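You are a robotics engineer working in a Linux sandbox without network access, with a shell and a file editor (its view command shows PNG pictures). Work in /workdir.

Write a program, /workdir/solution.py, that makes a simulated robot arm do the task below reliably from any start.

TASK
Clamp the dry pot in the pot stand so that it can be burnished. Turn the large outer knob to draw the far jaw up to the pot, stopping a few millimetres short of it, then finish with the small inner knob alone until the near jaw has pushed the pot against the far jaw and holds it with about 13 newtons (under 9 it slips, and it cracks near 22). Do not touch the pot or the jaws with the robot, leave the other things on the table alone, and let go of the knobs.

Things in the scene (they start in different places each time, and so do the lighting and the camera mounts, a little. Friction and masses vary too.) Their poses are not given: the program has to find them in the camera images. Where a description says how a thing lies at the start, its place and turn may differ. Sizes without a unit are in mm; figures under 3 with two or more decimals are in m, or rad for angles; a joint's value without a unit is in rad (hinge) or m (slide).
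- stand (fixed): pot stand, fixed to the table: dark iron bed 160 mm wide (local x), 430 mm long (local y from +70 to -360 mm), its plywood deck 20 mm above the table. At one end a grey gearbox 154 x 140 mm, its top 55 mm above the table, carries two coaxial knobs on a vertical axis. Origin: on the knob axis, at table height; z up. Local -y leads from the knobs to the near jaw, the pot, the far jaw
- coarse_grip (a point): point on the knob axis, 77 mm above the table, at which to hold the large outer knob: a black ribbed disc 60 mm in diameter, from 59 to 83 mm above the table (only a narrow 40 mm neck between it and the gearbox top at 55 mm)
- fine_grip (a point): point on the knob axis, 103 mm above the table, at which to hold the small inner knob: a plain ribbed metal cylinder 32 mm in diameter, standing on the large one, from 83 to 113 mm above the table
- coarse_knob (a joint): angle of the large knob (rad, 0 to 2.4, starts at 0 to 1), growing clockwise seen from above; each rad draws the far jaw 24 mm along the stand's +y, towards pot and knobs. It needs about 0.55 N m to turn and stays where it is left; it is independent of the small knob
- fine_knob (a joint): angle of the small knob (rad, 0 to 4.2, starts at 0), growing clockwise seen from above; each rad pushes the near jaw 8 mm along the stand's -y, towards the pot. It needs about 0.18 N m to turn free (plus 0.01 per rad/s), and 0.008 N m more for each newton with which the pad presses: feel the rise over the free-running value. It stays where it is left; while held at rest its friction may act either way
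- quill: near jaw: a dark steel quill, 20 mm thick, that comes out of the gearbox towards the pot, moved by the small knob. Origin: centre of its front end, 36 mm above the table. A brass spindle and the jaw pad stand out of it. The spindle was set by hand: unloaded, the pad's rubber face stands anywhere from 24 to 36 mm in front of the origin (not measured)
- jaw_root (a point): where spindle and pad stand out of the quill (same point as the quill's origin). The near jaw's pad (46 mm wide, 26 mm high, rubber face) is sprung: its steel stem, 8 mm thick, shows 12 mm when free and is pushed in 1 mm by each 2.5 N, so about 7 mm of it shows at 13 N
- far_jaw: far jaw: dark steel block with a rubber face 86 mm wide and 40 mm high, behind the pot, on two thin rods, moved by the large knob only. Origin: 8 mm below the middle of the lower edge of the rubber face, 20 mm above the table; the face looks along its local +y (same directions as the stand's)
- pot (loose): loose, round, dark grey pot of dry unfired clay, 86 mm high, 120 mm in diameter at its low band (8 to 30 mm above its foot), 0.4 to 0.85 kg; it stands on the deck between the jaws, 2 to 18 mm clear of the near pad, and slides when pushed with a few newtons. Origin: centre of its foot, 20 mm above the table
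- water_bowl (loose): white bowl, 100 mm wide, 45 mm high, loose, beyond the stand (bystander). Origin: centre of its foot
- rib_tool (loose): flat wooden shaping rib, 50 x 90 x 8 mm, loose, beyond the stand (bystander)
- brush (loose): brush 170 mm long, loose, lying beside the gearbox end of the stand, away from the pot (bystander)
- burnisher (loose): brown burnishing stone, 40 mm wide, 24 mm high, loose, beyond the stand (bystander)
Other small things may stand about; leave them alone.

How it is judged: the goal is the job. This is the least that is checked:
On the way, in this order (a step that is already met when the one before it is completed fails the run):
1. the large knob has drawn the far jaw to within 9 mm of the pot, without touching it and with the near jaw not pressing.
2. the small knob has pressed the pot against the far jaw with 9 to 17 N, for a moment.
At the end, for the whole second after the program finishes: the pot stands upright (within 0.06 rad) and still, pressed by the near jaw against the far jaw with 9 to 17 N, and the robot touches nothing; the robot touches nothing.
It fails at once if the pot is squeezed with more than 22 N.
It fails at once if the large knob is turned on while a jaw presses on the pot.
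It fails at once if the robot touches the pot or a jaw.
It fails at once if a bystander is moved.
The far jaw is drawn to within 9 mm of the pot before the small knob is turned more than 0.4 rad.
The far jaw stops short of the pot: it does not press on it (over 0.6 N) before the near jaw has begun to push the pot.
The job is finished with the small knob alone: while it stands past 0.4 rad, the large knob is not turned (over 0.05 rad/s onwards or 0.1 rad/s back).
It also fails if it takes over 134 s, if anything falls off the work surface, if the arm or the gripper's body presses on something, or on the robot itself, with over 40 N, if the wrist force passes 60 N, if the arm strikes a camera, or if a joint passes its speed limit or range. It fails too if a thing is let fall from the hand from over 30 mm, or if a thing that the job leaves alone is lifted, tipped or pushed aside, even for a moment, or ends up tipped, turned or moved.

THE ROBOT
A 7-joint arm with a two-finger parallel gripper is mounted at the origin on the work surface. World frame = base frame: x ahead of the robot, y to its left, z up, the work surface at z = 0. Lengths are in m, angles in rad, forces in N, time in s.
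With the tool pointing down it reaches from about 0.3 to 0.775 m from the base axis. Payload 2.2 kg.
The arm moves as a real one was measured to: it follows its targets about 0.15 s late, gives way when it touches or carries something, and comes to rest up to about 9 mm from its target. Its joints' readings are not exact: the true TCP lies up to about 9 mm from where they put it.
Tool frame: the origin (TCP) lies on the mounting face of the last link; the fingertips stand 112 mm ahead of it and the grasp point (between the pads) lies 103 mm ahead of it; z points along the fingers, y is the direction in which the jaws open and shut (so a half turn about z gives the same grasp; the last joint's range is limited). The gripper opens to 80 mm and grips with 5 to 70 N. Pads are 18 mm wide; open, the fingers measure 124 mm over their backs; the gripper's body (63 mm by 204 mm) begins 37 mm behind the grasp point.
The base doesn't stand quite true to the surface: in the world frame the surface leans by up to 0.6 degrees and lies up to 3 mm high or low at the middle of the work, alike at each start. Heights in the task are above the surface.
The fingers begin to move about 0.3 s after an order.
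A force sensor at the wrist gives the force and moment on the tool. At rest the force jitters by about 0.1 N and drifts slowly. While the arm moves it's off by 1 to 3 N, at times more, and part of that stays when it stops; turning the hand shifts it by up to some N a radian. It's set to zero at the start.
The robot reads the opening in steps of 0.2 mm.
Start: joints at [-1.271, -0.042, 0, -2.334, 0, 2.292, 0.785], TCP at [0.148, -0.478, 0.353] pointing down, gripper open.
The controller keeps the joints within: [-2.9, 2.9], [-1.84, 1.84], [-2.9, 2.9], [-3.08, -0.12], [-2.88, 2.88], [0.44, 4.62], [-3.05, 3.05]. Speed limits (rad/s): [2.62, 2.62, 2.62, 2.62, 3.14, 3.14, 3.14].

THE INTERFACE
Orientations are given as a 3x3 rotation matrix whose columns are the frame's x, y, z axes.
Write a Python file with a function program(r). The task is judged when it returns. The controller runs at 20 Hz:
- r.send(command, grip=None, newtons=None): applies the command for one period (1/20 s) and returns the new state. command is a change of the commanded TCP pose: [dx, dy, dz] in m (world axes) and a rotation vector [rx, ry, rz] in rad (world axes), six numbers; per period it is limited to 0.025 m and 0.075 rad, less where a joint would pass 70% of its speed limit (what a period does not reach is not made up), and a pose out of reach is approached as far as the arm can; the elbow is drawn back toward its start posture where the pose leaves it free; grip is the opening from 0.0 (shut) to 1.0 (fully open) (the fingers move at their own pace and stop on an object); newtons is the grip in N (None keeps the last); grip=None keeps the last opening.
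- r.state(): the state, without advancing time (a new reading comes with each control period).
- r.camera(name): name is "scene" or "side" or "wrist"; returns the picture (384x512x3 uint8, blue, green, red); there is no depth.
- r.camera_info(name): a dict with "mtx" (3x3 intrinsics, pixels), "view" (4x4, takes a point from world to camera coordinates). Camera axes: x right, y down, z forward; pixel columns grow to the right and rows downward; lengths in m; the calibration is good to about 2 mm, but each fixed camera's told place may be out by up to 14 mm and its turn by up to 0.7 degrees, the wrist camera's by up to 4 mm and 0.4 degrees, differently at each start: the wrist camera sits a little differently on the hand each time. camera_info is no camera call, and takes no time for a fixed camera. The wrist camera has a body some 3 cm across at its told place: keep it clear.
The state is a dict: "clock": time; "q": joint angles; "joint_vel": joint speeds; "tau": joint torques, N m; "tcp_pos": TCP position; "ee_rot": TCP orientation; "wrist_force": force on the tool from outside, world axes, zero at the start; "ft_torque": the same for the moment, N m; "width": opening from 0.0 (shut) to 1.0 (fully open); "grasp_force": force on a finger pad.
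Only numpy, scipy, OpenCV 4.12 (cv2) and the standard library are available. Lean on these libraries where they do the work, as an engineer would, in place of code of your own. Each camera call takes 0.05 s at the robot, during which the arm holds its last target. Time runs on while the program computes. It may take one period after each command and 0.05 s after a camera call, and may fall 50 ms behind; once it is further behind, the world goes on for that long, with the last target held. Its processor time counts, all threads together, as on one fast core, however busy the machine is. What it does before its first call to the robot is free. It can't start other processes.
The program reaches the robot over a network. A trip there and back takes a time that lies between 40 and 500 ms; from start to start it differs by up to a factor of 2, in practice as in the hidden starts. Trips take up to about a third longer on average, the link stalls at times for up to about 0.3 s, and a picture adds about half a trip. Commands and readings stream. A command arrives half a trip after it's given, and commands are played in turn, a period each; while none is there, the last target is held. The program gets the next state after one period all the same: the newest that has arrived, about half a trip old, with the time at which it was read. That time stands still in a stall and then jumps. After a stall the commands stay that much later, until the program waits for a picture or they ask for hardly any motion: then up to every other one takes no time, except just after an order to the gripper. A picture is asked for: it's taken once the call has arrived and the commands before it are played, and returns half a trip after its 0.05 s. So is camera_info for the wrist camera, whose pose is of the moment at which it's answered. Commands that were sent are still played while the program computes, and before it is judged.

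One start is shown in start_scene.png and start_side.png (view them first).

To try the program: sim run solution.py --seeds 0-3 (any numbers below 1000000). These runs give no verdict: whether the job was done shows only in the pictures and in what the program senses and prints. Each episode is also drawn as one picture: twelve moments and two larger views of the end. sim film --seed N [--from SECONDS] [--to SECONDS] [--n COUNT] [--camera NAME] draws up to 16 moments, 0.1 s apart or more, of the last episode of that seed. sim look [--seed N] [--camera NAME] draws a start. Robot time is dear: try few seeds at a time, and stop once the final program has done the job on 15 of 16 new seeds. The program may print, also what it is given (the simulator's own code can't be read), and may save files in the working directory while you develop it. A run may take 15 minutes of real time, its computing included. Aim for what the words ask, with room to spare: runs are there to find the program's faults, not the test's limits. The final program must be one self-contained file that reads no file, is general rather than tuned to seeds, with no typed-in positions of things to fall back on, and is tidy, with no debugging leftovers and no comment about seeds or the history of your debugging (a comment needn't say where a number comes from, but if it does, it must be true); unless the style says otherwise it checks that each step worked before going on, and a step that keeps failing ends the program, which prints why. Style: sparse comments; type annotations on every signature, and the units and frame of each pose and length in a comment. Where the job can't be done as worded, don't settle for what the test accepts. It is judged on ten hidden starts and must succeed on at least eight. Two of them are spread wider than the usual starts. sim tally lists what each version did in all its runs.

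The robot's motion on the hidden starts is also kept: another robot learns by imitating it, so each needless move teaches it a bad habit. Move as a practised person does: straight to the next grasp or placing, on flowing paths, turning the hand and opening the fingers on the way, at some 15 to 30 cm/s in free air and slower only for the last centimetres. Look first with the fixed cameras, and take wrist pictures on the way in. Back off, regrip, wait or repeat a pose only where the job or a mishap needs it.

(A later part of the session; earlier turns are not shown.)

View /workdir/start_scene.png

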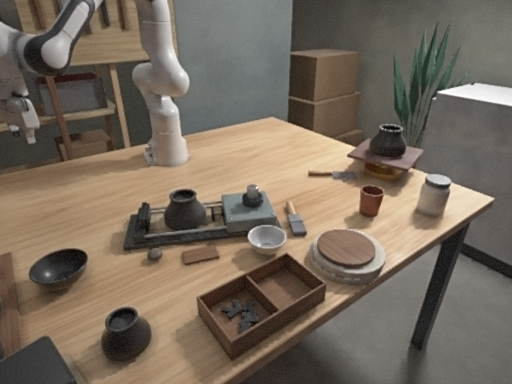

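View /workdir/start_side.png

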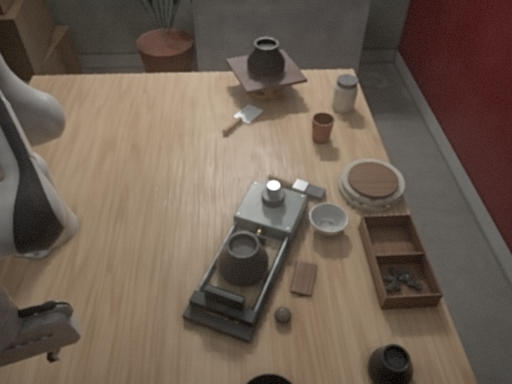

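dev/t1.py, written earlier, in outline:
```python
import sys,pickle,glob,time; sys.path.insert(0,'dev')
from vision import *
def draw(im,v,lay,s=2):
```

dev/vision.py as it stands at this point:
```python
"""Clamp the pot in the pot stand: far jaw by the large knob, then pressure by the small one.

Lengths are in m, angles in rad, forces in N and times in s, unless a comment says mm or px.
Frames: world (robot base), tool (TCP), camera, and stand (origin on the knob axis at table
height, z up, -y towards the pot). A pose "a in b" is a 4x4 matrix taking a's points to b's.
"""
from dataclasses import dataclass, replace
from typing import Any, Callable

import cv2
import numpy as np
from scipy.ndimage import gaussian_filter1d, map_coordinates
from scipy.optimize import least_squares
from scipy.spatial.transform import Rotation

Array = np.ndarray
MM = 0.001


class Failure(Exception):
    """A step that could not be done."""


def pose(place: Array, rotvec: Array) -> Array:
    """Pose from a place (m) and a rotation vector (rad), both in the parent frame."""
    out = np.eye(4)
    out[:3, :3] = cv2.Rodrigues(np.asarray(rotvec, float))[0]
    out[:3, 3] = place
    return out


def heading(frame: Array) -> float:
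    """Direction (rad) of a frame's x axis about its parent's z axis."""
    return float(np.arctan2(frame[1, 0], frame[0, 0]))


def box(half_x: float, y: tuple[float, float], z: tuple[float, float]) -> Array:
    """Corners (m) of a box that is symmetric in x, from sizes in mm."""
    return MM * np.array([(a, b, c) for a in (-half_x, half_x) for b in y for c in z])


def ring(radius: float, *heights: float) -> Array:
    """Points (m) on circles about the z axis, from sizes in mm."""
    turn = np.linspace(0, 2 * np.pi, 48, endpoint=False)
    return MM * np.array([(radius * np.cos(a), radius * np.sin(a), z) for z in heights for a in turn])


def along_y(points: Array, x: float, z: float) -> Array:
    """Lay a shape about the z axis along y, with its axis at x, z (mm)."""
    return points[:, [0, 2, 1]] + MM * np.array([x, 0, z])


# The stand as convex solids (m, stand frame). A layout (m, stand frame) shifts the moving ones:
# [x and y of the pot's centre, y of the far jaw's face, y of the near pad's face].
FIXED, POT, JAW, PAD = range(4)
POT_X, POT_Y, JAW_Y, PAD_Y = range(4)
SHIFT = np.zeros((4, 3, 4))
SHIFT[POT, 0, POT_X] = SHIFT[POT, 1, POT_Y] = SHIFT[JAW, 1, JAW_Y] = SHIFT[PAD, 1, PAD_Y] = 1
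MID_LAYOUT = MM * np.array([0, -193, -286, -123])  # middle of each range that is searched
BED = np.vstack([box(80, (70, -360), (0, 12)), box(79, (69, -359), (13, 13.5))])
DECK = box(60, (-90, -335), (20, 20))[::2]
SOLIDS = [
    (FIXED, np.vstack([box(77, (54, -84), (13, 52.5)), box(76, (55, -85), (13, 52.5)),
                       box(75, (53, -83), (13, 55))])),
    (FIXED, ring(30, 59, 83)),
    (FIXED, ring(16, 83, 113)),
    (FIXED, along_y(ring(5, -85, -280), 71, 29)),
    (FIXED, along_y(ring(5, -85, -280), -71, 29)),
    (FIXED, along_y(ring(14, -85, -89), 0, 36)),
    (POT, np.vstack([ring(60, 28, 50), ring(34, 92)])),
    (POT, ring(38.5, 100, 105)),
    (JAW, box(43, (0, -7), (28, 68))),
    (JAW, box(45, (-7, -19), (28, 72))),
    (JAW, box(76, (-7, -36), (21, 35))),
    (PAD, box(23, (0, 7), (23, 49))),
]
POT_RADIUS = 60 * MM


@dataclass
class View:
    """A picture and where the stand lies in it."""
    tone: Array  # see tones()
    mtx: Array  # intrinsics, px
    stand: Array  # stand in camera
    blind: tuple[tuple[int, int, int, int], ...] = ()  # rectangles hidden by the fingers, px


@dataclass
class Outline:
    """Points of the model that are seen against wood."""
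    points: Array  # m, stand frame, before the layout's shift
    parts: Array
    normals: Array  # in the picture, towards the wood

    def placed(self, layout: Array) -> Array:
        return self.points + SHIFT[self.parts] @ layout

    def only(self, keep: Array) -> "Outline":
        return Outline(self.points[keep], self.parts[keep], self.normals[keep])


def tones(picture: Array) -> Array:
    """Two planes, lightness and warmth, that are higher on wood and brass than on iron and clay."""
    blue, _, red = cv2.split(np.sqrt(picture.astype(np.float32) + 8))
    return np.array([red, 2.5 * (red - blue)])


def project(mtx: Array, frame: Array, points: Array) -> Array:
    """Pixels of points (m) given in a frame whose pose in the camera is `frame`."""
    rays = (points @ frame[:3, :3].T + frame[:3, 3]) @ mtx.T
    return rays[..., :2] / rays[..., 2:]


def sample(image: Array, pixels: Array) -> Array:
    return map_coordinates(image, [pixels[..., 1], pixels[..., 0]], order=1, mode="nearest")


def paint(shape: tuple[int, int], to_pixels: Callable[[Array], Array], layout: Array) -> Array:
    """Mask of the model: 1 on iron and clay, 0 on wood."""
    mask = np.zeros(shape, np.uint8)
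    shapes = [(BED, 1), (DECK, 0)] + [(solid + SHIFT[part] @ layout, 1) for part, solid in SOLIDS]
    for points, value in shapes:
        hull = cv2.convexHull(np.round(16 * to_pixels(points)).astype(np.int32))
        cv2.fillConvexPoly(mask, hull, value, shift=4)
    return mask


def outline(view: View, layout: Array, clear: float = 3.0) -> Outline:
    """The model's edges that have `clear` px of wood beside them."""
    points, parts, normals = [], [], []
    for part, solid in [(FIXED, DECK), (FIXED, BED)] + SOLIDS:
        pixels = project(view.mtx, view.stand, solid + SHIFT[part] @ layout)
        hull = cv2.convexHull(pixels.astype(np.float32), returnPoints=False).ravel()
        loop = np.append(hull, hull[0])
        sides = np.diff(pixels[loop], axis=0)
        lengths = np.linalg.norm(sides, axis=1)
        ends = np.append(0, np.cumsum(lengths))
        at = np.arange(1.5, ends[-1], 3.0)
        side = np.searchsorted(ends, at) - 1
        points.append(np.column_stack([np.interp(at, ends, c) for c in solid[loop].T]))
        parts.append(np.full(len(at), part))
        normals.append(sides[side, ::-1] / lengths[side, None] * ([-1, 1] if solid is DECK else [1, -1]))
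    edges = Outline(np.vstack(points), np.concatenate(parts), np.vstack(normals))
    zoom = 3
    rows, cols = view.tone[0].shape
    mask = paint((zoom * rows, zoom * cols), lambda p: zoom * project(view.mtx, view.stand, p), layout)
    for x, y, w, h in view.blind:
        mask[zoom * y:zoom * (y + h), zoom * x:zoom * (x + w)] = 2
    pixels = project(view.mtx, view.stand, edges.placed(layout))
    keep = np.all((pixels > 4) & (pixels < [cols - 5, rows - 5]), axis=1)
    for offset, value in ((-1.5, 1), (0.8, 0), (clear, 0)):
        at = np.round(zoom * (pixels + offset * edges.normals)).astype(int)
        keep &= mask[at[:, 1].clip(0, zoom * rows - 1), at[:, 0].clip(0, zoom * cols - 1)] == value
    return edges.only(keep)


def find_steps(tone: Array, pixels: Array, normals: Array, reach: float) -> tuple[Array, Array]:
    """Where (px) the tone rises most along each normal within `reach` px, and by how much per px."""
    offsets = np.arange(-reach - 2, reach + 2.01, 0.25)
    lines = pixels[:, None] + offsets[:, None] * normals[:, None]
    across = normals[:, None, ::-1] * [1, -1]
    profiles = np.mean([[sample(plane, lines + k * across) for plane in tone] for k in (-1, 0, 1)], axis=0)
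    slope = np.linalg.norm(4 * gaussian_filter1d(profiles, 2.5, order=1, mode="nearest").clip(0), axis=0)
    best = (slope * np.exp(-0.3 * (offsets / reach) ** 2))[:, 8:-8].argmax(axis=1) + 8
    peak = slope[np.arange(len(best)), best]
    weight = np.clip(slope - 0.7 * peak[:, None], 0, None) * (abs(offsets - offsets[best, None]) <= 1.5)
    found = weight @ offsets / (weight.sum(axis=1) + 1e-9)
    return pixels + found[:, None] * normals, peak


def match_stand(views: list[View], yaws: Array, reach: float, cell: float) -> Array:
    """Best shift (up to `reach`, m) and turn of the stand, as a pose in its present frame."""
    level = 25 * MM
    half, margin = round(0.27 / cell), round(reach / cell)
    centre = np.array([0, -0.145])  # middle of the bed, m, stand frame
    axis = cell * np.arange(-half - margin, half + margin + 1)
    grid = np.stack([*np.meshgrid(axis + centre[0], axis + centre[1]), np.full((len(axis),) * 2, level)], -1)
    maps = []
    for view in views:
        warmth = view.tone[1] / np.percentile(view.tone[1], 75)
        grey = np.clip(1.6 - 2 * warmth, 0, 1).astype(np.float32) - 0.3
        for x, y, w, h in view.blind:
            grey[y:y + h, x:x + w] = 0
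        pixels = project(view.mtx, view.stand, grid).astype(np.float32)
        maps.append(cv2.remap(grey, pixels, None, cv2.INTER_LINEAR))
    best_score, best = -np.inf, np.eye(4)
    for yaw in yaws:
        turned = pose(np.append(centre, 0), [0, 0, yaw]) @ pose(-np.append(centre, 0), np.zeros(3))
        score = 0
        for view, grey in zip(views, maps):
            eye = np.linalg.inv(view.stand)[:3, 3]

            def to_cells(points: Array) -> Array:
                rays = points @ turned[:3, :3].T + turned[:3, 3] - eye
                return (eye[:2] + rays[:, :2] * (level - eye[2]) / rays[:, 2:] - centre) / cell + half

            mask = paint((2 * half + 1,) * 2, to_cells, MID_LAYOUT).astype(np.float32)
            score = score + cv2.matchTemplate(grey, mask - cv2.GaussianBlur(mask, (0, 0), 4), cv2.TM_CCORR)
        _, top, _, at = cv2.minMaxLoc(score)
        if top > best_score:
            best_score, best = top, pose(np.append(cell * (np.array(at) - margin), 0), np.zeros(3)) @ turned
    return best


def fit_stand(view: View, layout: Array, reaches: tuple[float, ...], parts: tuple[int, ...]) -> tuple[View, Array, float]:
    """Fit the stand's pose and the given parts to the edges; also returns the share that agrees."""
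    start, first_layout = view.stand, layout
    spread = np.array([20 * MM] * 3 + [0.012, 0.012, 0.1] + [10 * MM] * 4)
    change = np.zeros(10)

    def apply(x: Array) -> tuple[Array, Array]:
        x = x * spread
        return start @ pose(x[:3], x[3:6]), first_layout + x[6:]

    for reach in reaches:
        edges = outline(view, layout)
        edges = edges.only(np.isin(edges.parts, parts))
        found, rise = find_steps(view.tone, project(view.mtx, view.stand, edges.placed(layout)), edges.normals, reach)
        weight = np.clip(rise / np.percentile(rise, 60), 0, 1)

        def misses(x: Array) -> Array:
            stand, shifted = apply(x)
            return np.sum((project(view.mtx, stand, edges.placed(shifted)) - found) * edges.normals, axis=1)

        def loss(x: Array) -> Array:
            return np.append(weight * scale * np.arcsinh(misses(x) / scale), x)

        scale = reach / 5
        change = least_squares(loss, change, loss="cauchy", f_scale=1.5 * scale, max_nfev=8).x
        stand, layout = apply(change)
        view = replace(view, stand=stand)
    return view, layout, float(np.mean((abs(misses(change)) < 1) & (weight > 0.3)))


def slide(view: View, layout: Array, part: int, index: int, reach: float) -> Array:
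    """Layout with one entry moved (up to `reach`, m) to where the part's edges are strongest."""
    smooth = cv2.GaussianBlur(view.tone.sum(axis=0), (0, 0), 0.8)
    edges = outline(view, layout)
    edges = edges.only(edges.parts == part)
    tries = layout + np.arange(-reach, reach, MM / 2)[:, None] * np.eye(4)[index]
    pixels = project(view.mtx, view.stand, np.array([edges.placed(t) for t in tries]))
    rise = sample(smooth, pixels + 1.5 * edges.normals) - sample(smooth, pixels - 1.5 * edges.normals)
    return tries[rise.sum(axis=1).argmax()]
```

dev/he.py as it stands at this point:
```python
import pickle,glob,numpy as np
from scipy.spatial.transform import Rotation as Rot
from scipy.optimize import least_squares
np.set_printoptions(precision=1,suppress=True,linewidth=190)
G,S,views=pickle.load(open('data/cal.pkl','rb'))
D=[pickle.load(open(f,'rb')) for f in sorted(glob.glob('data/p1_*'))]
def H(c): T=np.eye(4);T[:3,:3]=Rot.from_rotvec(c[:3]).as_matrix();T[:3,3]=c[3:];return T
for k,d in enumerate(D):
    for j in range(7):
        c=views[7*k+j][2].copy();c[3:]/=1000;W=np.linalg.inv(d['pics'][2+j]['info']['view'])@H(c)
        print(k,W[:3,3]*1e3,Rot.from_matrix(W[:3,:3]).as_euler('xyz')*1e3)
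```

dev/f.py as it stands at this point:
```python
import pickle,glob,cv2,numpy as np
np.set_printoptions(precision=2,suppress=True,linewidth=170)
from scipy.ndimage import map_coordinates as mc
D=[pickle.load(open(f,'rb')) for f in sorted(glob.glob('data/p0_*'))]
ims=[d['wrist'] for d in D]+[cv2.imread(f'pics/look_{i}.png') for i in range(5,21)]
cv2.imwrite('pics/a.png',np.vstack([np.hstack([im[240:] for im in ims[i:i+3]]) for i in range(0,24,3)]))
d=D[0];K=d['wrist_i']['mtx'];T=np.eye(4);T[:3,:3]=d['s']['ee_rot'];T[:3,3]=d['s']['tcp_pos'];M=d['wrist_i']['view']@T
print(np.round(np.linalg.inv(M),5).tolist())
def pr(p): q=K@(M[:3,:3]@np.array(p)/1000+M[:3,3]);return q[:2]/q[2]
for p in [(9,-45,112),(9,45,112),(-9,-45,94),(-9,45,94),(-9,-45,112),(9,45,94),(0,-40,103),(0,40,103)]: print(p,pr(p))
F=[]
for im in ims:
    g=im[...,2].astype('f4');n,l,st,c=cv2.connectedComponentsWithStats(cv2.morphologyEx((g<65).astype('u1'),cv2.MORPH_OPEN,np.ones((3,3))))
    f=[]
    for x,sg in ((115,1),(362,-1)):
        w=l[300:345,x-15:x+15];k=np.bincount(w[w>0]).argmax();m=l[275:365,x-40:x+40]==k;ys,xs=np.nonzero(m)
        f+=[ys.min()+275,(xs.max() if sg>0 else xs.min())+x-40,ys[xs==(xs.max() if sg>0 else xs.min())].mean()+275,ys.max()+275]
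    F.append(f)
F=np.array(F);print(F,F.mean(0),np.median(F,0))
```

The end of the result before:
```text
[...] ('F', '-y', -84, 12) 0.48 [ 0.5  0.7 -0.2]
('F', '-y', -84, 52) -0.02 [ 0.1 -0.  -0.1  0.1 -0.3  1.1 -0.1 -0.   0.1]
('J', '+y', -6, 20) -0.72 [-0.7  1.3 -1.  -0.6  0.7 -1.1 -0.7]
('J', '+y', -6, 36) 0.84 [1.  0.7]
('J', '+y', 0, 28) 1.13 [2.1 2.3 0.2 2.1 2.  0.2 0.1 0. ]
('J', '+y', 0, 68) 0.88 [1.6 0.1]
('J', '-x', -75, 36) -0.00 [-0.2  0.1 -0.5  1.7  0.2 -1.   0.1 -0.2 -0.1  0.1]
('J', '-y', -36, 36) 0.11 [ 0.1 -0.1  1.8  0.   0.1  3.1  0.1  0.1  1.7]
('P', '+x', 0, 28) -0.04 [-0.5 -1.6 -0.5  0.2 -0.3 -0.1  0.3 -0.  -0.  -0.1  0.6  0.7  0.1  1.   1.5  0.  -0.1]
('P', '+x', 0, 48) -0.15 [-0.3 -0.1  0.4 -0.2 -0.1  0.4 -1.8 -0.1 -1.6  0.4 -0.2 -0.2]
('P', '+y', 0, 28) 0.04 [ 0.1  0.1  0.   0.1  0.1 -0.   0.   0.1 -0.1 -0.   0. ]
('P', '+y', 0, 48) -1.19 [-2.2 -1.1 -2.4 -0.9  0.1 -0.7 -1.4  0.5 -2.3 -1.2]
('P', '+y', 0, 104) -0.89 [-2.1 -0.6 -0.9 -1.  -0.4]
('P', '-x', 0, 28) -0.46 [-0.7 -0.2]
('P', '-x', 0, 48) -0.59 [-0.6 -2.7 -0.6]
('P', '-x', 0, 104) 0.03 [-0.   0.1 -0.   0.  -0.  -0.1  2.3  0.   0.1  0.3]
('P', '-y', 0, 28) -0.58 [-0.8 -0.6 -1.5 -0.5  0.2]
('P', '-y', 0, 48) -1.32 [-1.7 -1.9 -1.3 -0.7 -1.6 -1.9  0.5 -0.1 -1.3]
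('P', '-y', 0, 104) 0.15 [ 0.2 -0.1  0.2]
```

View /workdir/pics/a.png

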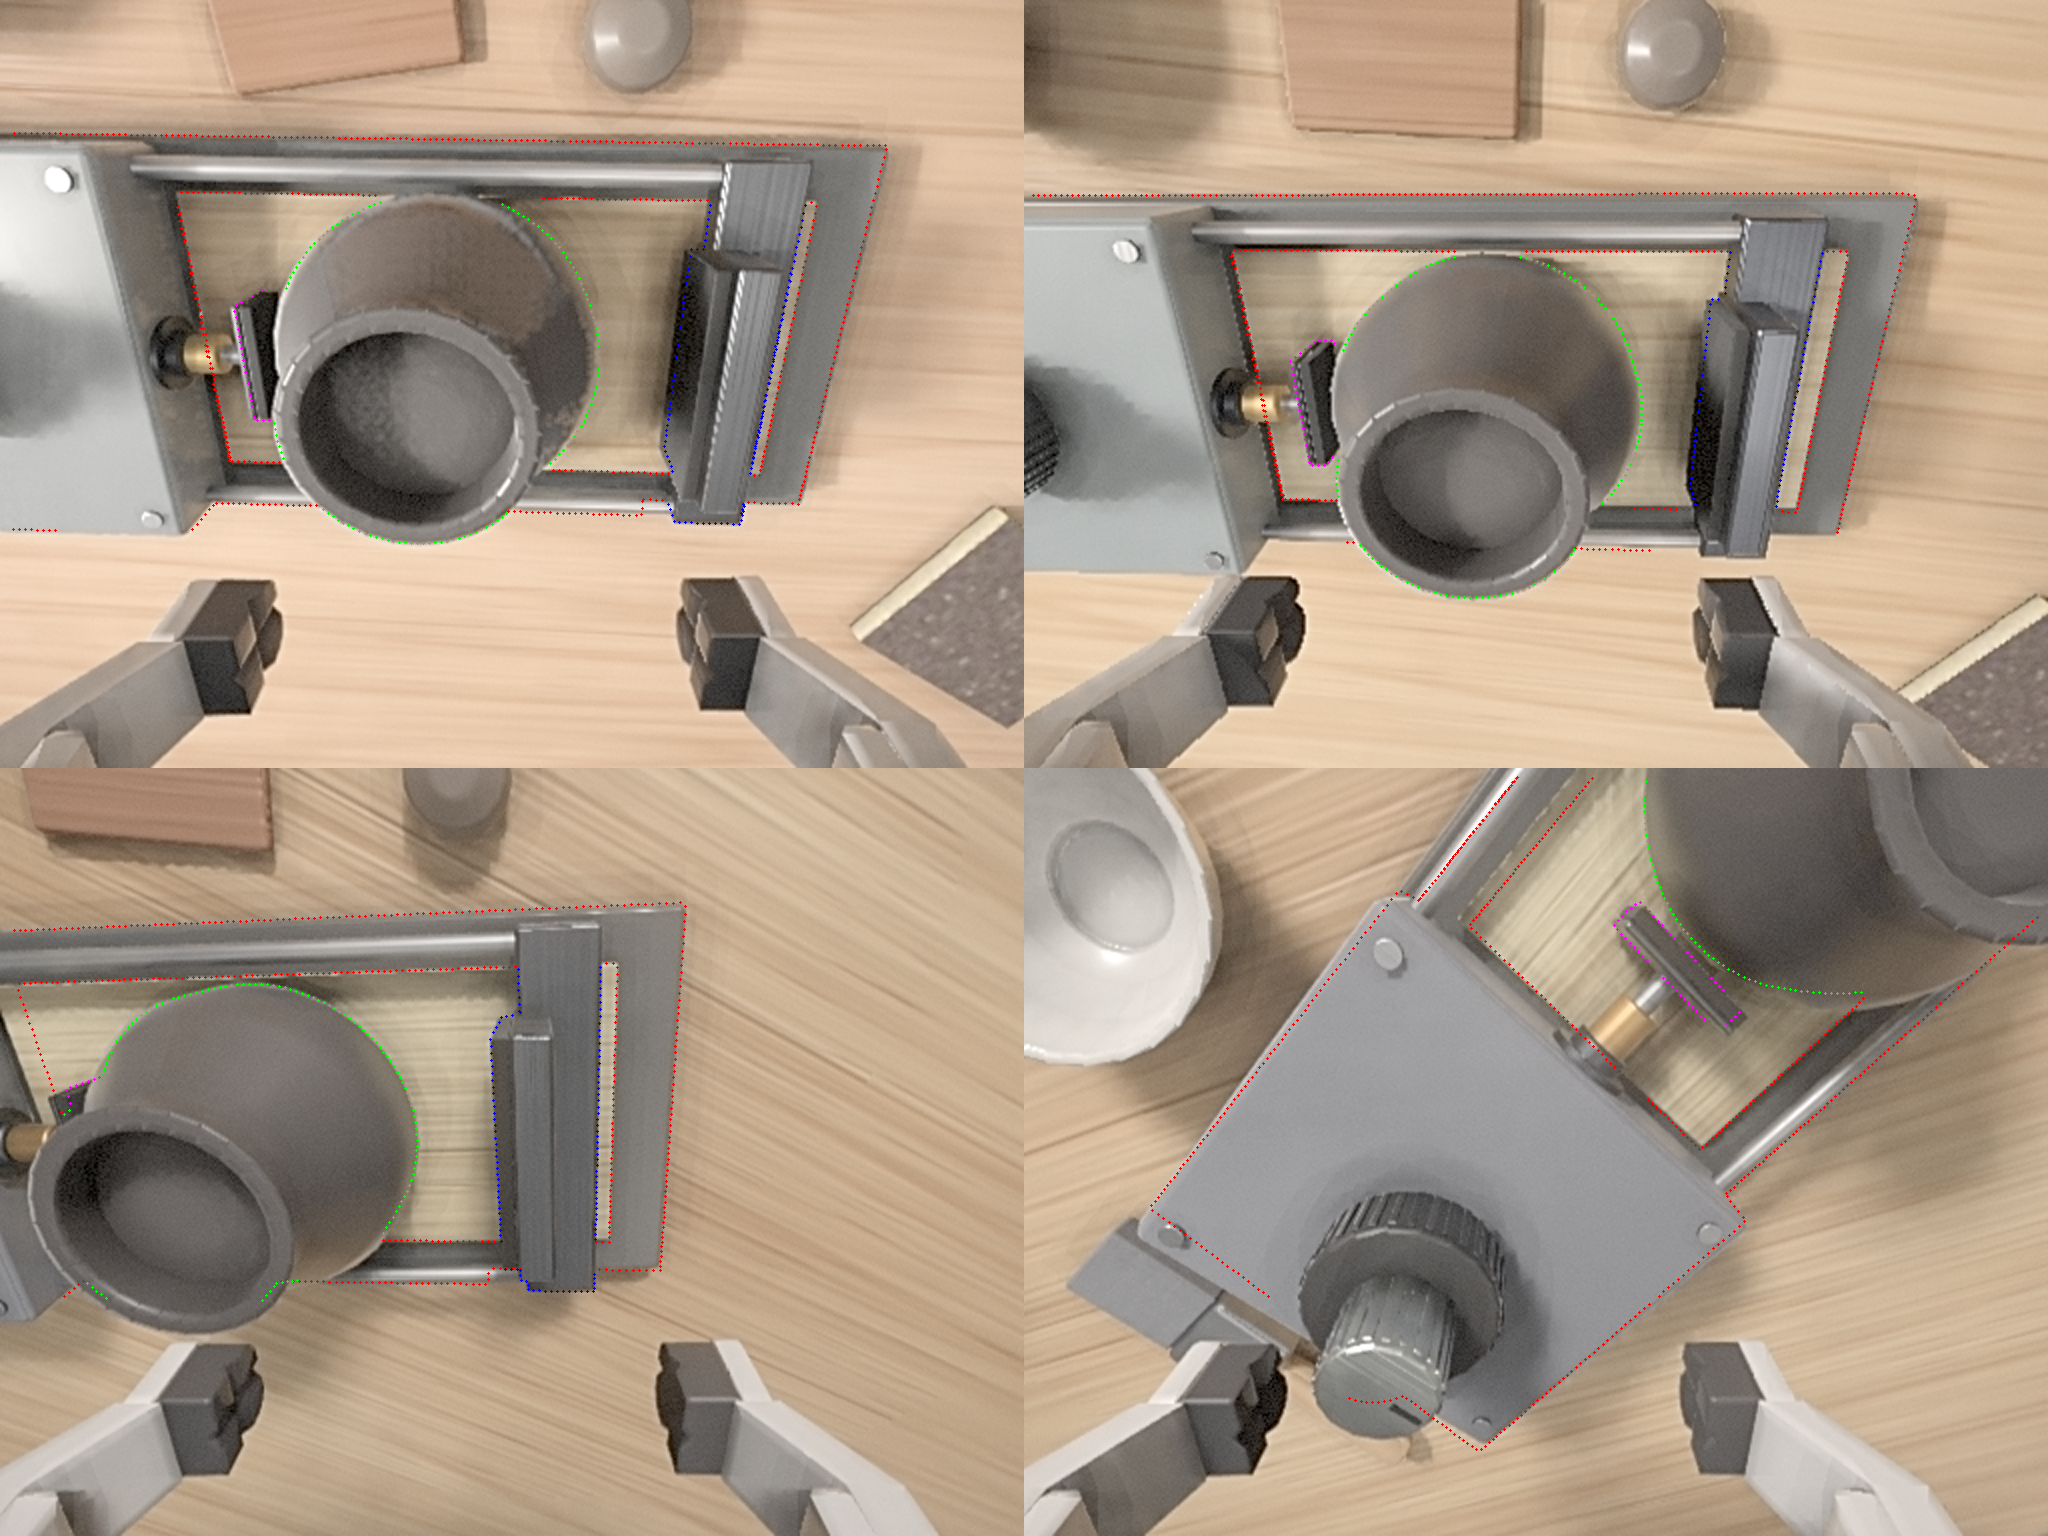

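```bash
cd /workdir; cat > dev/cal2.py <<'E'
import sys,pickle,glob,time,inspect; sys.path.insert(0,'dev')
from t1 import *
import vision as V
np.set_printoptions(precision=2)
G=dict(bz=13,gx=77,g0=55,g1=-85,dx=60,d0=-90,d1=-335,rx=70,rr=4.5,rz=29,p0=60,p1=58.8,p2=60,rim=38.3,jt=68,b0=-7,b1=-34,bx=76,bzz=35,k1=-19,kz=72,pt=7,px=23,f=0,cx=0,cy=0,kr=16,ch=2)
def build(g):
    g=type('o',(),g)
    BED=np.vstack([box(80,(70,-360),(0,g.bz-1)),box(79,(69,-359),(g.bz-1,g.bz))]);DECK=box(g.dx,(g.d0,g.d1),(20,20))[::2]
    c=g.ch
    S=[(0,np.vstack([box(g.gx,(g.g0-1,g.g1+1),(13,55-c)),box(g.gx-1,(g.g0,g.g1),(13,55-c)),box(g.gx-c,(g.g0-c,g.g1+c),(13,55))])),(0,ring(30,59,83)),(0,ring(g.kr,83,112.5)),
     (0,along_y(ring(g.rr,-85,-280),g.rx,g.rz)),(0,along_y(ring(g.rr,-85,-280),-g.rx,g.rz)),(0,along_y(ring(14,-85,-89),0,36)),
     (1,np.vstack([ring(g.p0,28),ring(g.p2,40),ring(g.p1,50),ring(34,92)])),(1,ring(g.rim,101,105)),
     (2,box(43,(0,-7),(28,g.jt))),(2,box(45,(-7,g.k1),(28,g.kz))),(2,box(g.bx,(g.b0,g.b1),(21,g.bzz))),(3,box(g.px,(0,g.pt),(23,49)))]
    return BED,DECK,S
names=[n for n in G if n not in sys.argv[1:]]
def install():
    B,Dk,S=build(G);ds=[build(dict(G,**{n:G[n]+1})) for n in names]
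    V.BED=np.hstack([B]+[d[0]-B for d in ds]);V.DECK=np.hstack([Dk]+[d[1]-Dk for d in ds])
    V.SOLIDS=[(k,np.hstack([s]+[d[2][i][1]-s for d in ds])) for i,(k,s) in enumerate(S)]
src=open('dev/vision.py').read()
for fn in (V.outline,V.paint):
    exec(inspect.getsource(fn).replace('solid + SHIFT','solid[:,:3] + SHIFT').replace('(BED, 1), (DECK, 0)','(BED[:,:3], 1), (DECK[:,:3], 0)'),V.__dict__)
V.Outline.placed=lambda s,l: s.points[:,:3]+SHIFT[s.parts]@l
_,_,views=pickle.load(open('data/cal.pkl','rb'))
D=[pickle.load(open(f,'rb')) for f in sorted(glob.glob('data/p1_*'))];K0=D[0]['pics'][2]['info']['mtx']
L=np.array([[2,-193,-285.5,-126],[0,-194,-279.5,-127],[-2,-195,-290,-130]])*MM
vs=[(k,View(tones(im),K0,pose(c[3:]*MM,c[:3]),BL)) for k,im,c in views]
def KK(g): return K0+[[g['f'],0,g['cx']],[0,g['f'],g['cy']],[0,0,0]]
n=len(names)
for reach in (4,3,3,2.5,2,2,2):
    install();rows=[];rs=[];ws=[]
    for j,(k,v) in enumerate(vs):
        v.mtx=KK(G);e=V.outline(v,L[k]);P=e.placed(L[k]);u=project(v.mtx,v.stand,P);f,r=find_steps(v.tone,u,e.normals,reach)
        J=np.zeros((len(u),n+12+6*len(vs)));d=lambda x:((x-u)*e.normals).sum(1)
        for i,nm in enumerate(names): J[:,i]=d(project(KK(dict(G,**{nm:G[nm]+1})),v.stand,P+e.points[:,3+3*i:6+3*i]))
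        for i in range(4): J[:,n+4*k+i]=d(project(v.mtx,v.stand,e.placed(L[k]+np.eye(4)[i]*MM)))
        for i in range(6): x=np.eye(6)[i]*MM;J[:,n+12+6*j+i]=d(project(v.mtx,v.stand@pose(x[:3],x[3:]),P))
        rows.append(J);rs.append(d(f));ws.append(np.clip(r/np.percentile(r,60),0,1))
    J=np.vstack(rows);r=np.concatenate(rs);w0=np.concatenate(ws);x=np.zeros(J.shape[1])
    for _ in range(8):
        w=w0/(1+((J@x-r)/(reach/5))**2);x=np.linalg.solve(J.T@(J*w[:,None])+.02*np.eye(len(x)),J.T@(w*r))
    for i,nm in enumerate(names): G[nm]+=x[i]
    L+=x[n:n+12].reshape(3,4)*MM
    for j,(k,v) in enumerate(vs): y=x[n+12+6*j:][:6]*MM;v.stand=v.stand@pose(y[:3],y[3:])
    print(np.median(abs(J@x-r)))
print({k:round(float(x),1) for k,x in G.items()},L*1e3)
for j,(k,v) in enumerate(vs):
    S=np.linalg.inv(D[k]['pics'][2+j%7]['info']['view'])@v.stand;print(k,S[:3,3]*1e3,Rotation.from_matrix(S[:3,:3]).as_euler('xyz')*1e3)
E
python3 dev/cal2.py ; python3 dev/cal2.py f cx cy
```

```text
0.2157286889010363
0.21656578292377393
0.21047070515140132
0.2004975075844865
0.1922910255991726
0.19010327742863034
0.1903647924416628
{'bz': 15.9, 'gx': 76.7, 'g0': 55.6, 'g1': -83.7, 'dx': 60.7, 'd0': -88.9, 'd1': -335.0, 'rx': 63.2, 'rr': 12.9, 'rz': 25.6, 'p0': 59.6, 'p1': 58.5, 'p2': 60.1, 'rim': 37.9, 'jt': 74.4, 'b0': -8.4, 'b1': -37.3, 'bx': 75.4, 'bzz': 37.9, 'k1': -21.1, 'kz': 72.0, 'pt': 7.0, 'px': 22.4, 'f': -6.1, 'cx': 0.1, 'cy': -3.8, 'kr': 16.1, 'ch': 1.4} [[   2.41 -192.35 -284.88 -125.89]
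 [   1.28 -193.22 -279.63 -126.58]
 [  -1.5  -194.05 -289.29 -128.69]]
0 [446.54  59.1   11.58] [-0.46  3.07 41.57]
0 [447.99  59.36  10.1 ] [ 0.57  5.88 43.77]
0 [449.98  59.58  12.79] [ 0.52 -4.58 42.15]
0 [451.99  60.19  11.32] [ 1.67 -0.96 44.33]
0 [454.    61.08  12.37] [ 1.99 -4.77 44.5 ]
0 [453.86  63.4   11.17] [  5.52 -14.41  42.72]
0 [454.32  65.61  11.07] [ 14.86 -24.72  40.78]
1 [449.79  82.78   7.95] [-11.67  -2.26 112.57]
1 [450.86  83.92   6.91] [-10.54   4.02 114.85]
1 [452.68  83.55  10.14] [-11.19  -7.12 113.86]
1 [454.18  85.16   9.68] [ -3.73  -7.62 115.87]
1 [455.9   85.55  11.63] [ -8.53 -11.31 117.  ]
1 [455.89  89.64  10.45] [ -1.75 -10.9  114.83]
1 [456.68  91.77  10.6 ] [  2.19 -15.46 114.8 ]
2 [405.1  267.72  10.59] [ -6.68   1.09 511.58]
2 [405.7  269.71  10.42] [ -6.46   1.6  515.57]
2 [407.64 270.66  12.26] [ -7.82  -4.42 513.56]
2 [408.55 272.5   11.2 ] [ -7.54  -1.66 517.74]
2 [410.94 273.54  12.88] [ -7.36  -3.76 517.37]
2 [412.64 276.45  12.56] [  1.8   -2.74 513.29]
2 [413.25 277.67  12.44] [  8.92  -9.75 512.05]
0.22823817950529884
0.2217043483474399
0.2182495400668899
0.21194107908125873
0.20005324413495826
0.19926476636888435
0.1988733353276932
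{'bz': 15.6, 'gx': 77.0, 'g0': 56.4, 'g1': -83.5, 'dx': 60.7, 'd0': -88.7, 'd1': -334.9, 'rx': 63.2, 'rr': 13.0, 'rz': 24.9, 'p0': 59.7, 'p1': 58.7, 'p2': 60.2, 'rim': 38.6, 'jt': 74.2, 'b0': -8.3, 'b1': -37.3, 'bx': 75.1, 'bzz': 38.0, 'k1': -21.4, 'kz': 72.7, 'pt': 7.2, 'px': 22.4, 'f': 0.0, 'cx': 0.0, 'cy': 0.0, 'kr': 17.3, 'ch': 2.1} [[   2.38 -192.22 -284.89 -125.59]
 [   1.13 -193.02 -279.6  -126.38]
 [  -1.5  -193.91 -289.27 -128.54]]
0 [448.02  58.95   3.46] [-0.68 -4.98 41.7 ]
0 [448.98  59.4    3.73] [-1.04 -4.89 43.93]
0 [451.45  59.33   5.18] [  1.79 -14.56  42.16]
0 [453.03  60.05   5.84] [  1.44 -12.14  44.3 ]
0 [455.26  60.49   6.28] [ 5.38 -9.19 43.3 ]
0 [454.48  62.13   6.62] [ -0.91 -22.59  42.38]
0 [454.7   64.08   6.56] [  5.39 -30.34  40.68]
1 [451.44  82.7   -0.12] [-10.84  -7.53 112.35]
1 [451.84  83.96   0.4 ] [-11.95  -7.22 115.09]
1 [454.2   83.28   2.21] [-10.22 -12.86 113.77]
1 [455.22  85.08   3.94] [ -3.5  -16.87 116.03]
1 [457.26  85.48   6.23] [  1.31 -23.18 116.34]
1 [456.51  88.37   5.73] [ -8.01 -16.91 114.76]
1 [457.    90.25   5.98] [ -6.86 -19.85 114.85]
2 [406.53 268.17   1.97] [ -9.94  -5.11 512.15]
2 [406.61 270.1    3.86] [ -8.51  -4.8  515.51]
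2 [409.09 271.     4.47] [ -7.05 -10.17 513.3 ]
2 [409.53 272.77   5.57] [ -6.66  -9.88 517.44]
2 [412.22 273.79   6.79] [ -6.31 -10.5  517.11]
2 [413.56 275.78   7.42] [ -5.19  -8.57 513.26]
2 [413.95 276.56   7.03] [ -0.71  -6.4  512.71]
```

```bash
cd /workdir; sed -i 's/rx=70,rr=4.5,rz=29/rx=70,rr=5,rz=29/' dev/cal2.py; python3 dev/cal2.py f cx cy rr jt px kr gx | sed -n 7,11p
python3 - <<'E'
s=open('dev/vision.py').read()
a=s.index("BED = ");b=s.index("POT_RADIUS")
s=s[:a]+'''BED = np.vstack([box(80, (70, -360), (0, 14.5)), box(79, (69, -359), (0, 15.5))])
DECK = box(60.5, (-89, -335), (20, 20))[::2]
SOLIDS = [
    (FIXED, np.vstack([box(77, (55, -83), (15, 53)), box(76, (56, -84), (15, 53)),  # gearbox
                       box(75, (54, -82), (15, 55))])),
    (FIXED, ring(30, 59, 83)),  # large knob
    (FIXED, ring(16, 83, 113)),  # small knob
    (FIXED, along_y(ring(5, -84, -280), 69, 29)),  # rods
    (FIXED, along_y(ring(5, -84, -280), -69, 29)),
    (FIXED, along_y(ring(14, -84, -89), 0, 36)),  # quill's collar
    (POT, np.vstack([ring(59.7, 28), ring(60, 40), ring(58.7, 50), ring(34, 92)])),
    (POT, ring(38.5, 101, 105)),  # rim
    (JAW, box(43, (0, -8), (28, 68))),  # rubber
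    (JAW, box(45, (-8, -21.5), (28, 72))),  # block
    (JAW, box(75, (-8.3, -37.3), (21, 38))),  # crossbar
    (PAD, box(23, (0, 7), (23, 49))),
]
'''+s[b:]
a=s.index("def fit_stand");b=s.index("def slide")
s=s[:a]+'''def fit_stand(view: View, layout: Array, reaches: tuple[float, ...],
              parts: tuple[int, ...]) -> tuple[View, Array, float]:
    """Fit the stand's pose and the given parts to the edges; also returns the share that agrees."""
    first_stand, first_layout = view.stand, layout
    trust = np.array([5 * MM] * 3 + [0.004, 0.004, 0.02] + [5 * MM] * 4)  # change that costs as much as 1 px
    change = np.zeros(10)

    def apply(x: Array) -> tuple[Array, Array]:
        x = x * trust
        return first_stand @ pose(x[:3], x[3:6]), first_layout + x[6:]

    def misses(x: Array) -> Array:
        stand, shifted = apply(x)
        return np.sum((project(view.mtx, stand, edges.placed(shifted)) - found) * edges.normals, axis=1)

    for reach in reaches:
        edges = outline(view, layout)
        edges = edges.only(np.isin(edges.parts, parts))
        tone = view.tone if reach <= 3 else view.tone[1:]  # from afar, highlights would mislead
        found, rise = find_steps(tone, project(view.mtx, view.stand, edges.placed(layout)), edges.normals, reach)
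        clarity = np.clip(rise / np.percentile(rise, 60), 0, 1)
        for tolerance in (reach / 2, reach / 4, reach / 4):
            weight = np.sqrt(clarity / (1 + (misses(change) / tolerance) ** 2))
            change = least_squares(lambda x: np.append(weight * misses(x), x), change, method="lm", max_nfev=25).x
        stand, layout = apply(change)
        view = replace(view, stand=stand)
    return view, layout, float(np.mean((abs(misses(change)) < 1) & (clarity > 0.3)))


'''+s[b:]
s+='''

# Outline of the open fingertips (m, tool frame) and its normals in the wrist picture.
TIP_POINTS = MM * np.array([(x, side * y, z) for side in (-1, 1) for x, y, z in
                            [(6.1, y, 112) for y in (42, 44, 46, 48)]
                            + [(x, 37.3, 103) for x in (1.0, 1.8, 2.6, 3.4)]
                            + [(-7.5, y, 94.4) for y in (42.5, 44.5)]])
TIP_NORMALS = np.array([n for side in (-1, 1) for n in [(0, -1)] * 4 + [(-side, 0)] * 4 + [(0, 1)] * 2])
FINGERS = ((0, 268, 160, 116), (315, 268, 197, 116))  # px: x, y, width, height


def true_mount(pictures: list[Array], mtx: Array, told: Array) -> Array:
    """The wrist camera in the tool frame, moved so that the fingertips appear where they are seen."""
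    light = cv2.GaussianBlur(tones(np.max(pictures, axis=0))[0], (0, 0), 0.8)
    shift = np.zeros(3)  # m, tool frame
    for step, count in ((1.0 * MM, 9), (0.2 * MM, 6)):
        axis = step * np.arange(-count, count + 1)
        tries = shift + np.stack(np.meshgrid(axis, axis, axis), -1).reshape(-1, 3)
        pixels = project(mtx, np.linalg.inv(told), TIP_POINTS - tries[:, None])
        rise = sample(light, pixels + TIP_NORMALS) - sample(light, pixels - TIP_NORMALS)
        shift = tries[rise.sum(axis=1).argmax()]
    return pose(shift, np.zeros(3)) @ told


def find_stand(pictures: list[tuple[Array, dict]]) -> Array:
    """The stand in the world, from the fixed cameras, to within a few centimetres."""
    stand = pose(np.array([0.5, 0.15, 0]), np.zeros(3))  # puts the search over the arm's reach
    planes = [tones(picture) for picture, _ in pictures]
    for degrees, reach, cell in ((np.arange(0, 360, 8), 0.35, 8 * MM), (np.arange(-9, 9.1, 1.5), 0.04, 4 * MM)):
        views = [View(tone, info["mtx"], info["view"] @ stand) for tone, (_, info) in zip(planes, pictures)]
        stand = stand @ match_stand(views, np.radians(degrees), reach, cell)
    return stand


def survey(view: View) -> tuple[View, Array, float]:
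    """Stand and layout from a wrist picture taken above the far jaw."""
    view = replace(view, stand=view.stand @ match_stand([view], np.radians(np.arange(-6, 6.1)), 0.05, 2 * MM))
    view, layout, _ = fit_stand(view, MID_LAYOUT, (9, 5, 3), (FIXED,))
    layout = slide(view, layout, POT, POT_Y, 25 * MM)
    layout = slide(view, layout, POT, POT_X, 15 * MM)
    layout = slide(view, layout, POT, POT_Y, 6 * MM)
    layout = slide(view, layout, JAW, JAW_Y, 20 * MM)
    layout[PAD_Y] = layout[POT_Y] + POT_RADIUS + 10 * MM
    layout = slide(view, layout, PAD, PAD_Y, 11 * MM)
    return fit_stand(view, layout, (3, 2), (FIXED, POT, JAW, PAD))


def sight_knobs(view: View, layout: Array) -> tuple[View, float]:
    """The stand from a wrist picture taken just above the knobs."""
    view = replace(view, stand=view.stand @ match_stand([view], np.radians([-1, 0, 1]), 0.02, 2 * MM))
    view, _, agreed = fit_stand(view, layout, (9, 5, 3, 2), (FIXED,))
    return view, agreed
'''
open('dev/vision.py','w').write(s)
E
cat > dev/motion.py <<'E'


PERIOD = 0.05
LAG = 14  # periods within which a command shows in the state
GRASP_DEPTH = 103 * MM  # grasp point along the tool's z axis
DOWN = np.diag([1.0, -1.0, -1.0])


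def progress(duration: float, ramp: float) -> Array:
    """Share of a move done after each period: steady speed with smooth ramps of `ramp` s."""
    time = np.arange(1, max(2, round(duration / PERIOD)) + 1) * PERIOD
    speed = np.sin(np.pi / 2 * np.clip(np.minimum(time, time[-1] + PERIOD - time) / ramp, 0, 1)) ** 2
    return np.cumsum(speed) / speed.sum()


class Arm:
    """Steers the grasp point (m, world) and the yaw (rad, world, unwrapped) of the upright hand."""

    def __init__(self, robot: Any) -> None:
        self.robot = robot
        self.state = robot.state()
        self.sent = self.tool()  # commanded tool in world
        self.point = self.grasp_point()
        self.yaw = heading(self.sent)
        self.trim = np.zeros(3)  # m, world: makes up for where the arm comes to rest
        self.trail = [self.point] * LAG

    def tool(self) -> Array:
        """The tool in the world, as read."""
        out = np.eye(4)
        out[:3, :3], out[:3, 3] = self.state["ee_rot"], self.state["tcp_pos"]
        return out

    def grasp_point(self) -> Array:
        return self.tool()[:3] @ [0, 0, GRASP_DEPTH, 1]

    def read_yaw(self) -> float:
        return self.yaw + (heading(self.tool()) - self.yaw + np.pi) % (2 * np.pi) - np.pi

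    def step(self, point: Array, yaw: float, grip: float | None = None, newtons: float | None = None,
             trim: bool = False) -> None:
        self.trail = self.trail[1:] + [point]
        if trim:
            steady = np.ptp(self.trail, axis=0) < 1.5 * MM
            self.trim = np.clip(self.trim + 0.06 * steady * (point - self.grasp_point()), -10 * MM, 10 * MM)
        target = pose(point + self.trim + [0, 0, GRASP_DEPTH], [0, 0, yaw])
        target[:3, :3] = target[:3, :3] @ DOWN
        turn = Rotation.from_matrix(target[:3, :3] @ self.sent[:3, :3].T).as_rotvec()
        self.state = self.robot.send(np.append(target[:3, 3] - self.sent[:3, 3], turn), grip, newtons)
        self.sent, self.point, self.yaw = target, point, yaw

    def hold(self, periods: int, grip: float | None = None, newtons: float | None = None, trim: bool = False) -> None:
        for _ in range(periods):
            self.step(self.point, self.yaw, grip, newtons, trim)

    def move(self, point: Array, yaw: float, speed: float = 0.27, via: Array | None = None,
             rate: float = 1.2, trim: bool = False) -> None:
        """Move at `speed` (m/s) and `rate` (rad/s) at most, on a curve drawn towards `via`."""
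        start, first_yaw, ramp = self.point, self.yaw, 0.45
        via = (start + point) / 2 if via is None else via
        t = np.linspace(0, 1, 60)[:, None]
        curve = (1 - t) ** 2 * start + 2 * t * (1 - t) * via + t ** 2 * point
        length = np.append(0, np.cumsum(np.linalg.norm(np.diff(curve, axis=0), axis=1)))
        for done in progress(max(length[-1] / speed, abs(yaw - first_yaw) / rate) + ramp, ramp):
            place = np.array([np.interp(done * length[-1], length, c) for c in curve.T])
            self.step(place, first_yaw + done * (yaw - first_yaw), trim=trim)

    def picture(self, name: str) -> Array:
        picture = self.robot.camera(name)
        self.state = self.robot.state()
        return picture
E
cat > dev/logwrap.py <<'E'

import pickle as _pk, sys as _sys
class _R:
    def __init__(s,r): s.r=r;s.log=[];s.pics=[];s.infos={};s.tag='';s.s0=r.state()
    def state(s): return s.r.state()
    def send(s,c,grip=None,newtons=None):
        st=s.r.send(c,grip,newtons);s.log.append(dict(st,cmd=np.array(c),grip=grip,tag=s.tag));return st
    def camera(s,n):
        im=s.r.camera(n);s.pics.append(dict(name=n,im=im,st=s.r.state(),i=len(s.log),tag=s.tag));return im
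    def camera_info(s,n): s.infos[n]=s.r.camera_info(n);return s.infos[n]
_program=program
def program(r):
    w=_R(r)
    try: _program(w)
    finally:
        key=int(w.pics[0]['im'].sum());print('key',key)
        _pk.dump(dict(log=w.log,pics=w.pics,infos=w.infos,s0=w.s0),open(f'/workdir/data/{_PREFIX}_{key}.pkl','wb'))
E
cat > dev/e1.py <<'E'
_PREFIX='e1'
def program(r):
    np.set_printoptions(precision=1,suppress=True,linewidth=190)
    arm=Arm(r)
    fixed=[(arm.picture(n),r.camera_info(n)) for n in ('side','scene')]
    first=arm.picture('wrist');info=r.camera_info('wrist');K=info['mtx']
    told=np.linalg.inv(info['view']@arm.tool())
    W=find_stand(fixed);at=lambda x,y,z:W[:3]@[x*MM,y*MM,z*MM,1]
    r.tag='v1';arm.move(at(-10,-240,205),heading(W));arm.hold(3);im=arm.picture('wrist')
    M=true_mount([first,im],K,told);print('mount',(M-told)[:3,3]*1e3)
    v,lay,ok=survey(View(tones(im),K,np.linalg.inv(arm.tool()@M)@W,FINGERS));W=arm.tool()@M@v.stand
    gap=lay[1]-lay[2]-.06;print('survey',W[:3,3]*1e3,lay*1e3,gap*1e3,ok);assert ok>.6
    y0=heading(W)
    for k,psi in enumerate((-0.7,2.4,0.9)):
        r.tag='v2';arm.move(at(0,0,150),y0+psi,via=at(0,0,200) if k==0 else None,trim=k>0);arm.hold(3);im=arm.picture('wrist')
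        v,ok=sight_knobs(View(tones(im),K,np.linalg.inv(arm.tool()@M)@W,FINGERS),lay);W=arm.tool()@M@v.stand
        print('knobs',at(0,0,90)*1e3,ok,(arm.grasp_point()-arm.point)*1e3);assert ok>.5
    r.tag='down';arm.move(at(0,0,86),arm.yaw,.1,trim=True);arm.hold(20,trim=True);print('rest',(arm.grasp_point()-arm.point)*1e3)
    r.tag='touch';f0=arm.state['wrist_force'][2]
    for i in range(100):
        arm.step(arm.point-[0,0,.0002],arm.yaw)
        if arm.state['wrist_force'][2]-f0>4: break
    arm.hold(14);print('touch at',(np.linalg.inv(W)@np.append(arm.grasp_point(),1))*1e3,arm.state['wrist_force'][2]-f0)
    arm.picture('wrist')
    arm.move(at(0,0,100),arm.yaw,.1);arm.move(at(0,0,80),arm.yaw,.05,trim=True);arm.hold(20,trim=True)
    r.tag='grip';arm.hold(30,0.,50.);print('width',arm.state['width']*80,(arm.grasp_point()-arm.point)*1e3);arm.picture('wrist')
    a0=arm.read_yaw();th=(gap-.0045)/.024
    r.tag='coarse';arm.move(arm.point,a0-th,rate=.7);arm.hold(14);t=a0-arm.read_yaw();print('coarse',th,t)
    arm.picture('wrist');arm.picture('side');arm.picture('scene')
    r.tag='open';arm.hold(20,1.);arm.move(at(0,0,205),y0+.4);r.tag='v1b';arm.move(at(-10,-240,205),y0);arm.hold(3);im=arm.picture('wrist')
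    l2=lay.copy();l2[2]+=t*.024;v,l2,ok=fit_stand(View(tones(im),K,np.linalg.inv(arm.tool()@M)@W,FINGERS),l2,(12,8,5,3),(0,));l2=slide(v,l2,JAW,JAW_Y,.005);v,l2,ok=fit_stand(v,l2,(3,2),(0,1,2,3));print('after',l2*1e3,ok,(l2[1]-l2[2]-.06)*1e3)
    tf=(lay[3]-(lay[2]+t*.024)-.12+.0052)/.008;print('fine plan',tf)
    r.tag='stem0';arm.move(at(0,0,150),y0-.7,via=at(0,0,200));arm.move(at(0,0,103),arm.yaw,.1,trim=True);arm.hold(14,trim=True);arm.picture('wrist')
    r.tag='rewind';arm.move(arm.point,y0-.7+tf,trim=True);r.tag='grip2';arm.hold(36,0.,40.);print('width',arm.state['width']*80,(arm.grasp_point()-arm.point)*1e3)
    a0=arm.read_yaw()
    for d in (-.9,-.25,0.02):
        r.tag='fine';arm.move(arm.point,a0-tf-d,rate=.5);arm.hold(4);arm.picture('wrist');print('fine',a0-arm.read_yaw())
    r.tag='open2';arm.hold(24,1.);arm.picture('wrist');arm.move(at(0,0,205),y0-.3);r.tag='v1c';arm.move(at(-10,-240,205),y0);arm.hold(3);arm.picture('wrist')
    arm.move(at(-10,-130,170),y0);arm.hold(3);arm.picture('wrist')
E
cat dev/vision.py dev/motion.py dev/e1.py dev/logwrap.py > dev/run_e1.py; python3 dev/t2.py | head -24; python3 - <<'E'
import sys;sys.path.insert(0,'dev')
from t1 import *
d=pickle.load(open(sorted(glob.glob('data/p0_*'))[0],'rb'));T=np.eye(4);T[:3,:3]=d['s']['ee_rot'];T[:3,3]=d['s']['tcp_pos'];told=np.linalg.inv(d['wrist_i']['view']@T)
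for i in range(5,21):
    t=time.time();print((true_mount([cv2.imread(f'pics/look_{i}.png')],d['wrist_i']['mtx'],told)-told)[:3,3]*1e3,round(time.time()-t,3))
E
```

```text
0.18558706272617745
{'bz': 15.7, 'gx': 77.0, 'g0': 57.1, 'g1': -82.6, 'dx': 60.7, 'd0': -88.0, 'd1': -334.9, 'rx': 69.2, 'rr': 5.0, 'rz': 31.2, 'p0': 60.1, 'p1': 58.9, 'p2': 60.6, 'rim': 38.8, 'jt': 68.0, 'b0': -8.4, 'b1': -37.7, 'bx': 75.7, 'bzz': 37.6, 'k1': -21.4, 'kz': 73.0, 'pt': 6.8, 'px': 23.0, 'f': 0.0, 'cx': 0.0, 'cy': 0.0, 'kr': 16.0, 'ch': 1.4} [[   2.41 -192.   -284.73 -124.95]
 [   0.64 -192.9  -279.55 -125.58]
 [  -1.81 -193.56 -289.03 -127.94]]
0 [447.92  58.73   2.72] [-0.83 -1.97 41.44]
coarse [449.5  74.    0. ] 17.453292519943297
2 [  77.7 -244.3  336.1] [447.9  59.2   3.4] [-4.2 -0.6 41.8] [   2.2 -192.  -285.1 -126.4] gap 33.1 0.94
3 [  79.8 -222.7  250.5] [449.   59.3   4.9] [ 3.1 -1.8 43.6] [   2.4 -191.8 -284.7 -125.9] gap 32.9 0.89
4 [  79.3 -124.6  333.8] [451.3  59.8   4.9] [-1.4 -7.9 41.9] [   2.2 -192.9 -285.4 -126.2] gap 32.5 0.93
5 [ 75.1 -85.2 248.5] [452.9  60.5   5.7] [-2.  -5.6 44.1] [   2.6 -192.8 -286.1 -125.6] gap 33.3 0.88
6 [ 73.3  25.3 269.9] [455.2  60.8   6.1] [ 0.3 -5.  43. ] [   2.8 -192.7 -285.  -124.9] gap 32.3 0.91
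7 [ 41.6 -34.8 221.9] [454.3  62.6   6.3] [ -3.  -14.4  45.7] [   3.4 -191.8 -285.  -124.8] gap 33.2 0.8
8 [ 12.4 -50.3 223.2] [454.4  64.5   6.3] [  2.  -16.2  42.4] [   2. -193. -285. -125.] gap 32.0 0.86
coarse [468.8 109.2   0. ] 104.71975511965975
2 [  98.4 -239.6  338.2] [451.4  82.8  -0.1] [-11.8   2.6 112.5] [   0.5 -193.  -279.7 -126.6] gap 26.7 0.94
3 [ 101.  -217.6  251.4] [452.2  83.8   2.2] [ -4.3  -0.3 113.7] [   0.8 -192.3 -279.3 -126. ] gap 27.0 0.92
4 [ 103.2 -120.8  334.6] [454.2  83.6   2.3] [-11.9  -7.  113.8] [   0.9 -193.2 -279.8 -127.8] gap 26.6 0.94
5 [ 97.5 -78.9 251.6] [455.   85.8   3.6] [  0.1   7.2 116.5] [   0.5 -194.6 -281.2 -127.1] gap 26.6 0.85
6 [ 99.8  31.  271. ] [457.   85.6   4.9] [ -2.2  -1.2 117.5] [   0.  -194.3 -279.  -127.3] gap 24.7 0.92
7 [ 67.4 -29.7 222.8] [456.4  88.8   5.6] [ -6.4 -12.3 116. ] [   0.3 -193.7 -279.  -126.6] gap 25.3 0.85
8 [ 36.9 -46.5 223.9] [456.7  90.8   5.6] [ -9.  -10.5 116. ] [   0. -194. -279. -127.] gap 25.0 0.84
coarse [410.2 278.5   0. ] 497.41883681838397
2 [  77.7 -321.5  334.6] [406.5 268.2   2.2] [-11.3   0.  512.4] [  -1.7 -194.  -289.1 -128.8] gap 35.2 0.92
3 [  80.1 -303.3  247.8] [406.8 270.1   2.4] [-13.8  -2.5 515.2] [  -1.4 -194.  -289.3 -128.9] gap 35.3 0.91
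4 [  82.7 -204.3  332.2] [408.8 271.3   4.1] [-12.   -3.  514.3] [  -2.  -195.  -289.4 -129.1] gap 34.5 0.9
5 [  83.6 -163.4  246.6] [409.5 273.    5.7] [ -7.5  -9.6 517.7] [  -1.4 -194.  -289.6 -128.7] gap 35.5 0.88
6 [ 88.1 -55.  268.7] [412.  274.    6.6] [-14.   -3.8 519.2] [  -1.5 -194.3 -290.  -128.3] gap 35.7 0.88
7 [  47.9 -109.8  219.8] [413.5 275.9   7.4] [-12.5  -9.1 512. ] [  -0.6 -194.2 -290.  -129.6] gap 35.8 0.74
8 [  17.9 -122.4  221.8] [414.  276.6   7.2] [ -6.5 -10.9 510.4] [  -1.1 -193.8 -290.  -128.8] gap 36.2 0.79
[ 3.8 -2.2 -1.2] 0.026
[ 1.2 -3.8  1.2] 0.022
[-0.2 -2.2 -5. ] 0.023
[ 2.6 -4.2 -1.6] 0.022
[ 3.2 -1.6 -0.6] 0.022
[ 0.8 -5.8 -1.8] 0.023
[ 0.4 -3.2 -0.2] 0.021
[-1.4 -2.4  0.2] 0.022
[ 3.8 -2.2 -3.2] 0.022
[ 0.2 -5.8 -2.2] 0.021
[ 3.8 -2.6 -0.2] 0.022
[ 2.2 -3.4 -0.6] 0.023
[ 0.6 -4.8 -0.8] 0.023
[-2.2 -2.8 -2.4] 0.022
[ 3.  -2.6 -4. ] 0.022
[-0.2 -2.6 -5.6] 0.022
```

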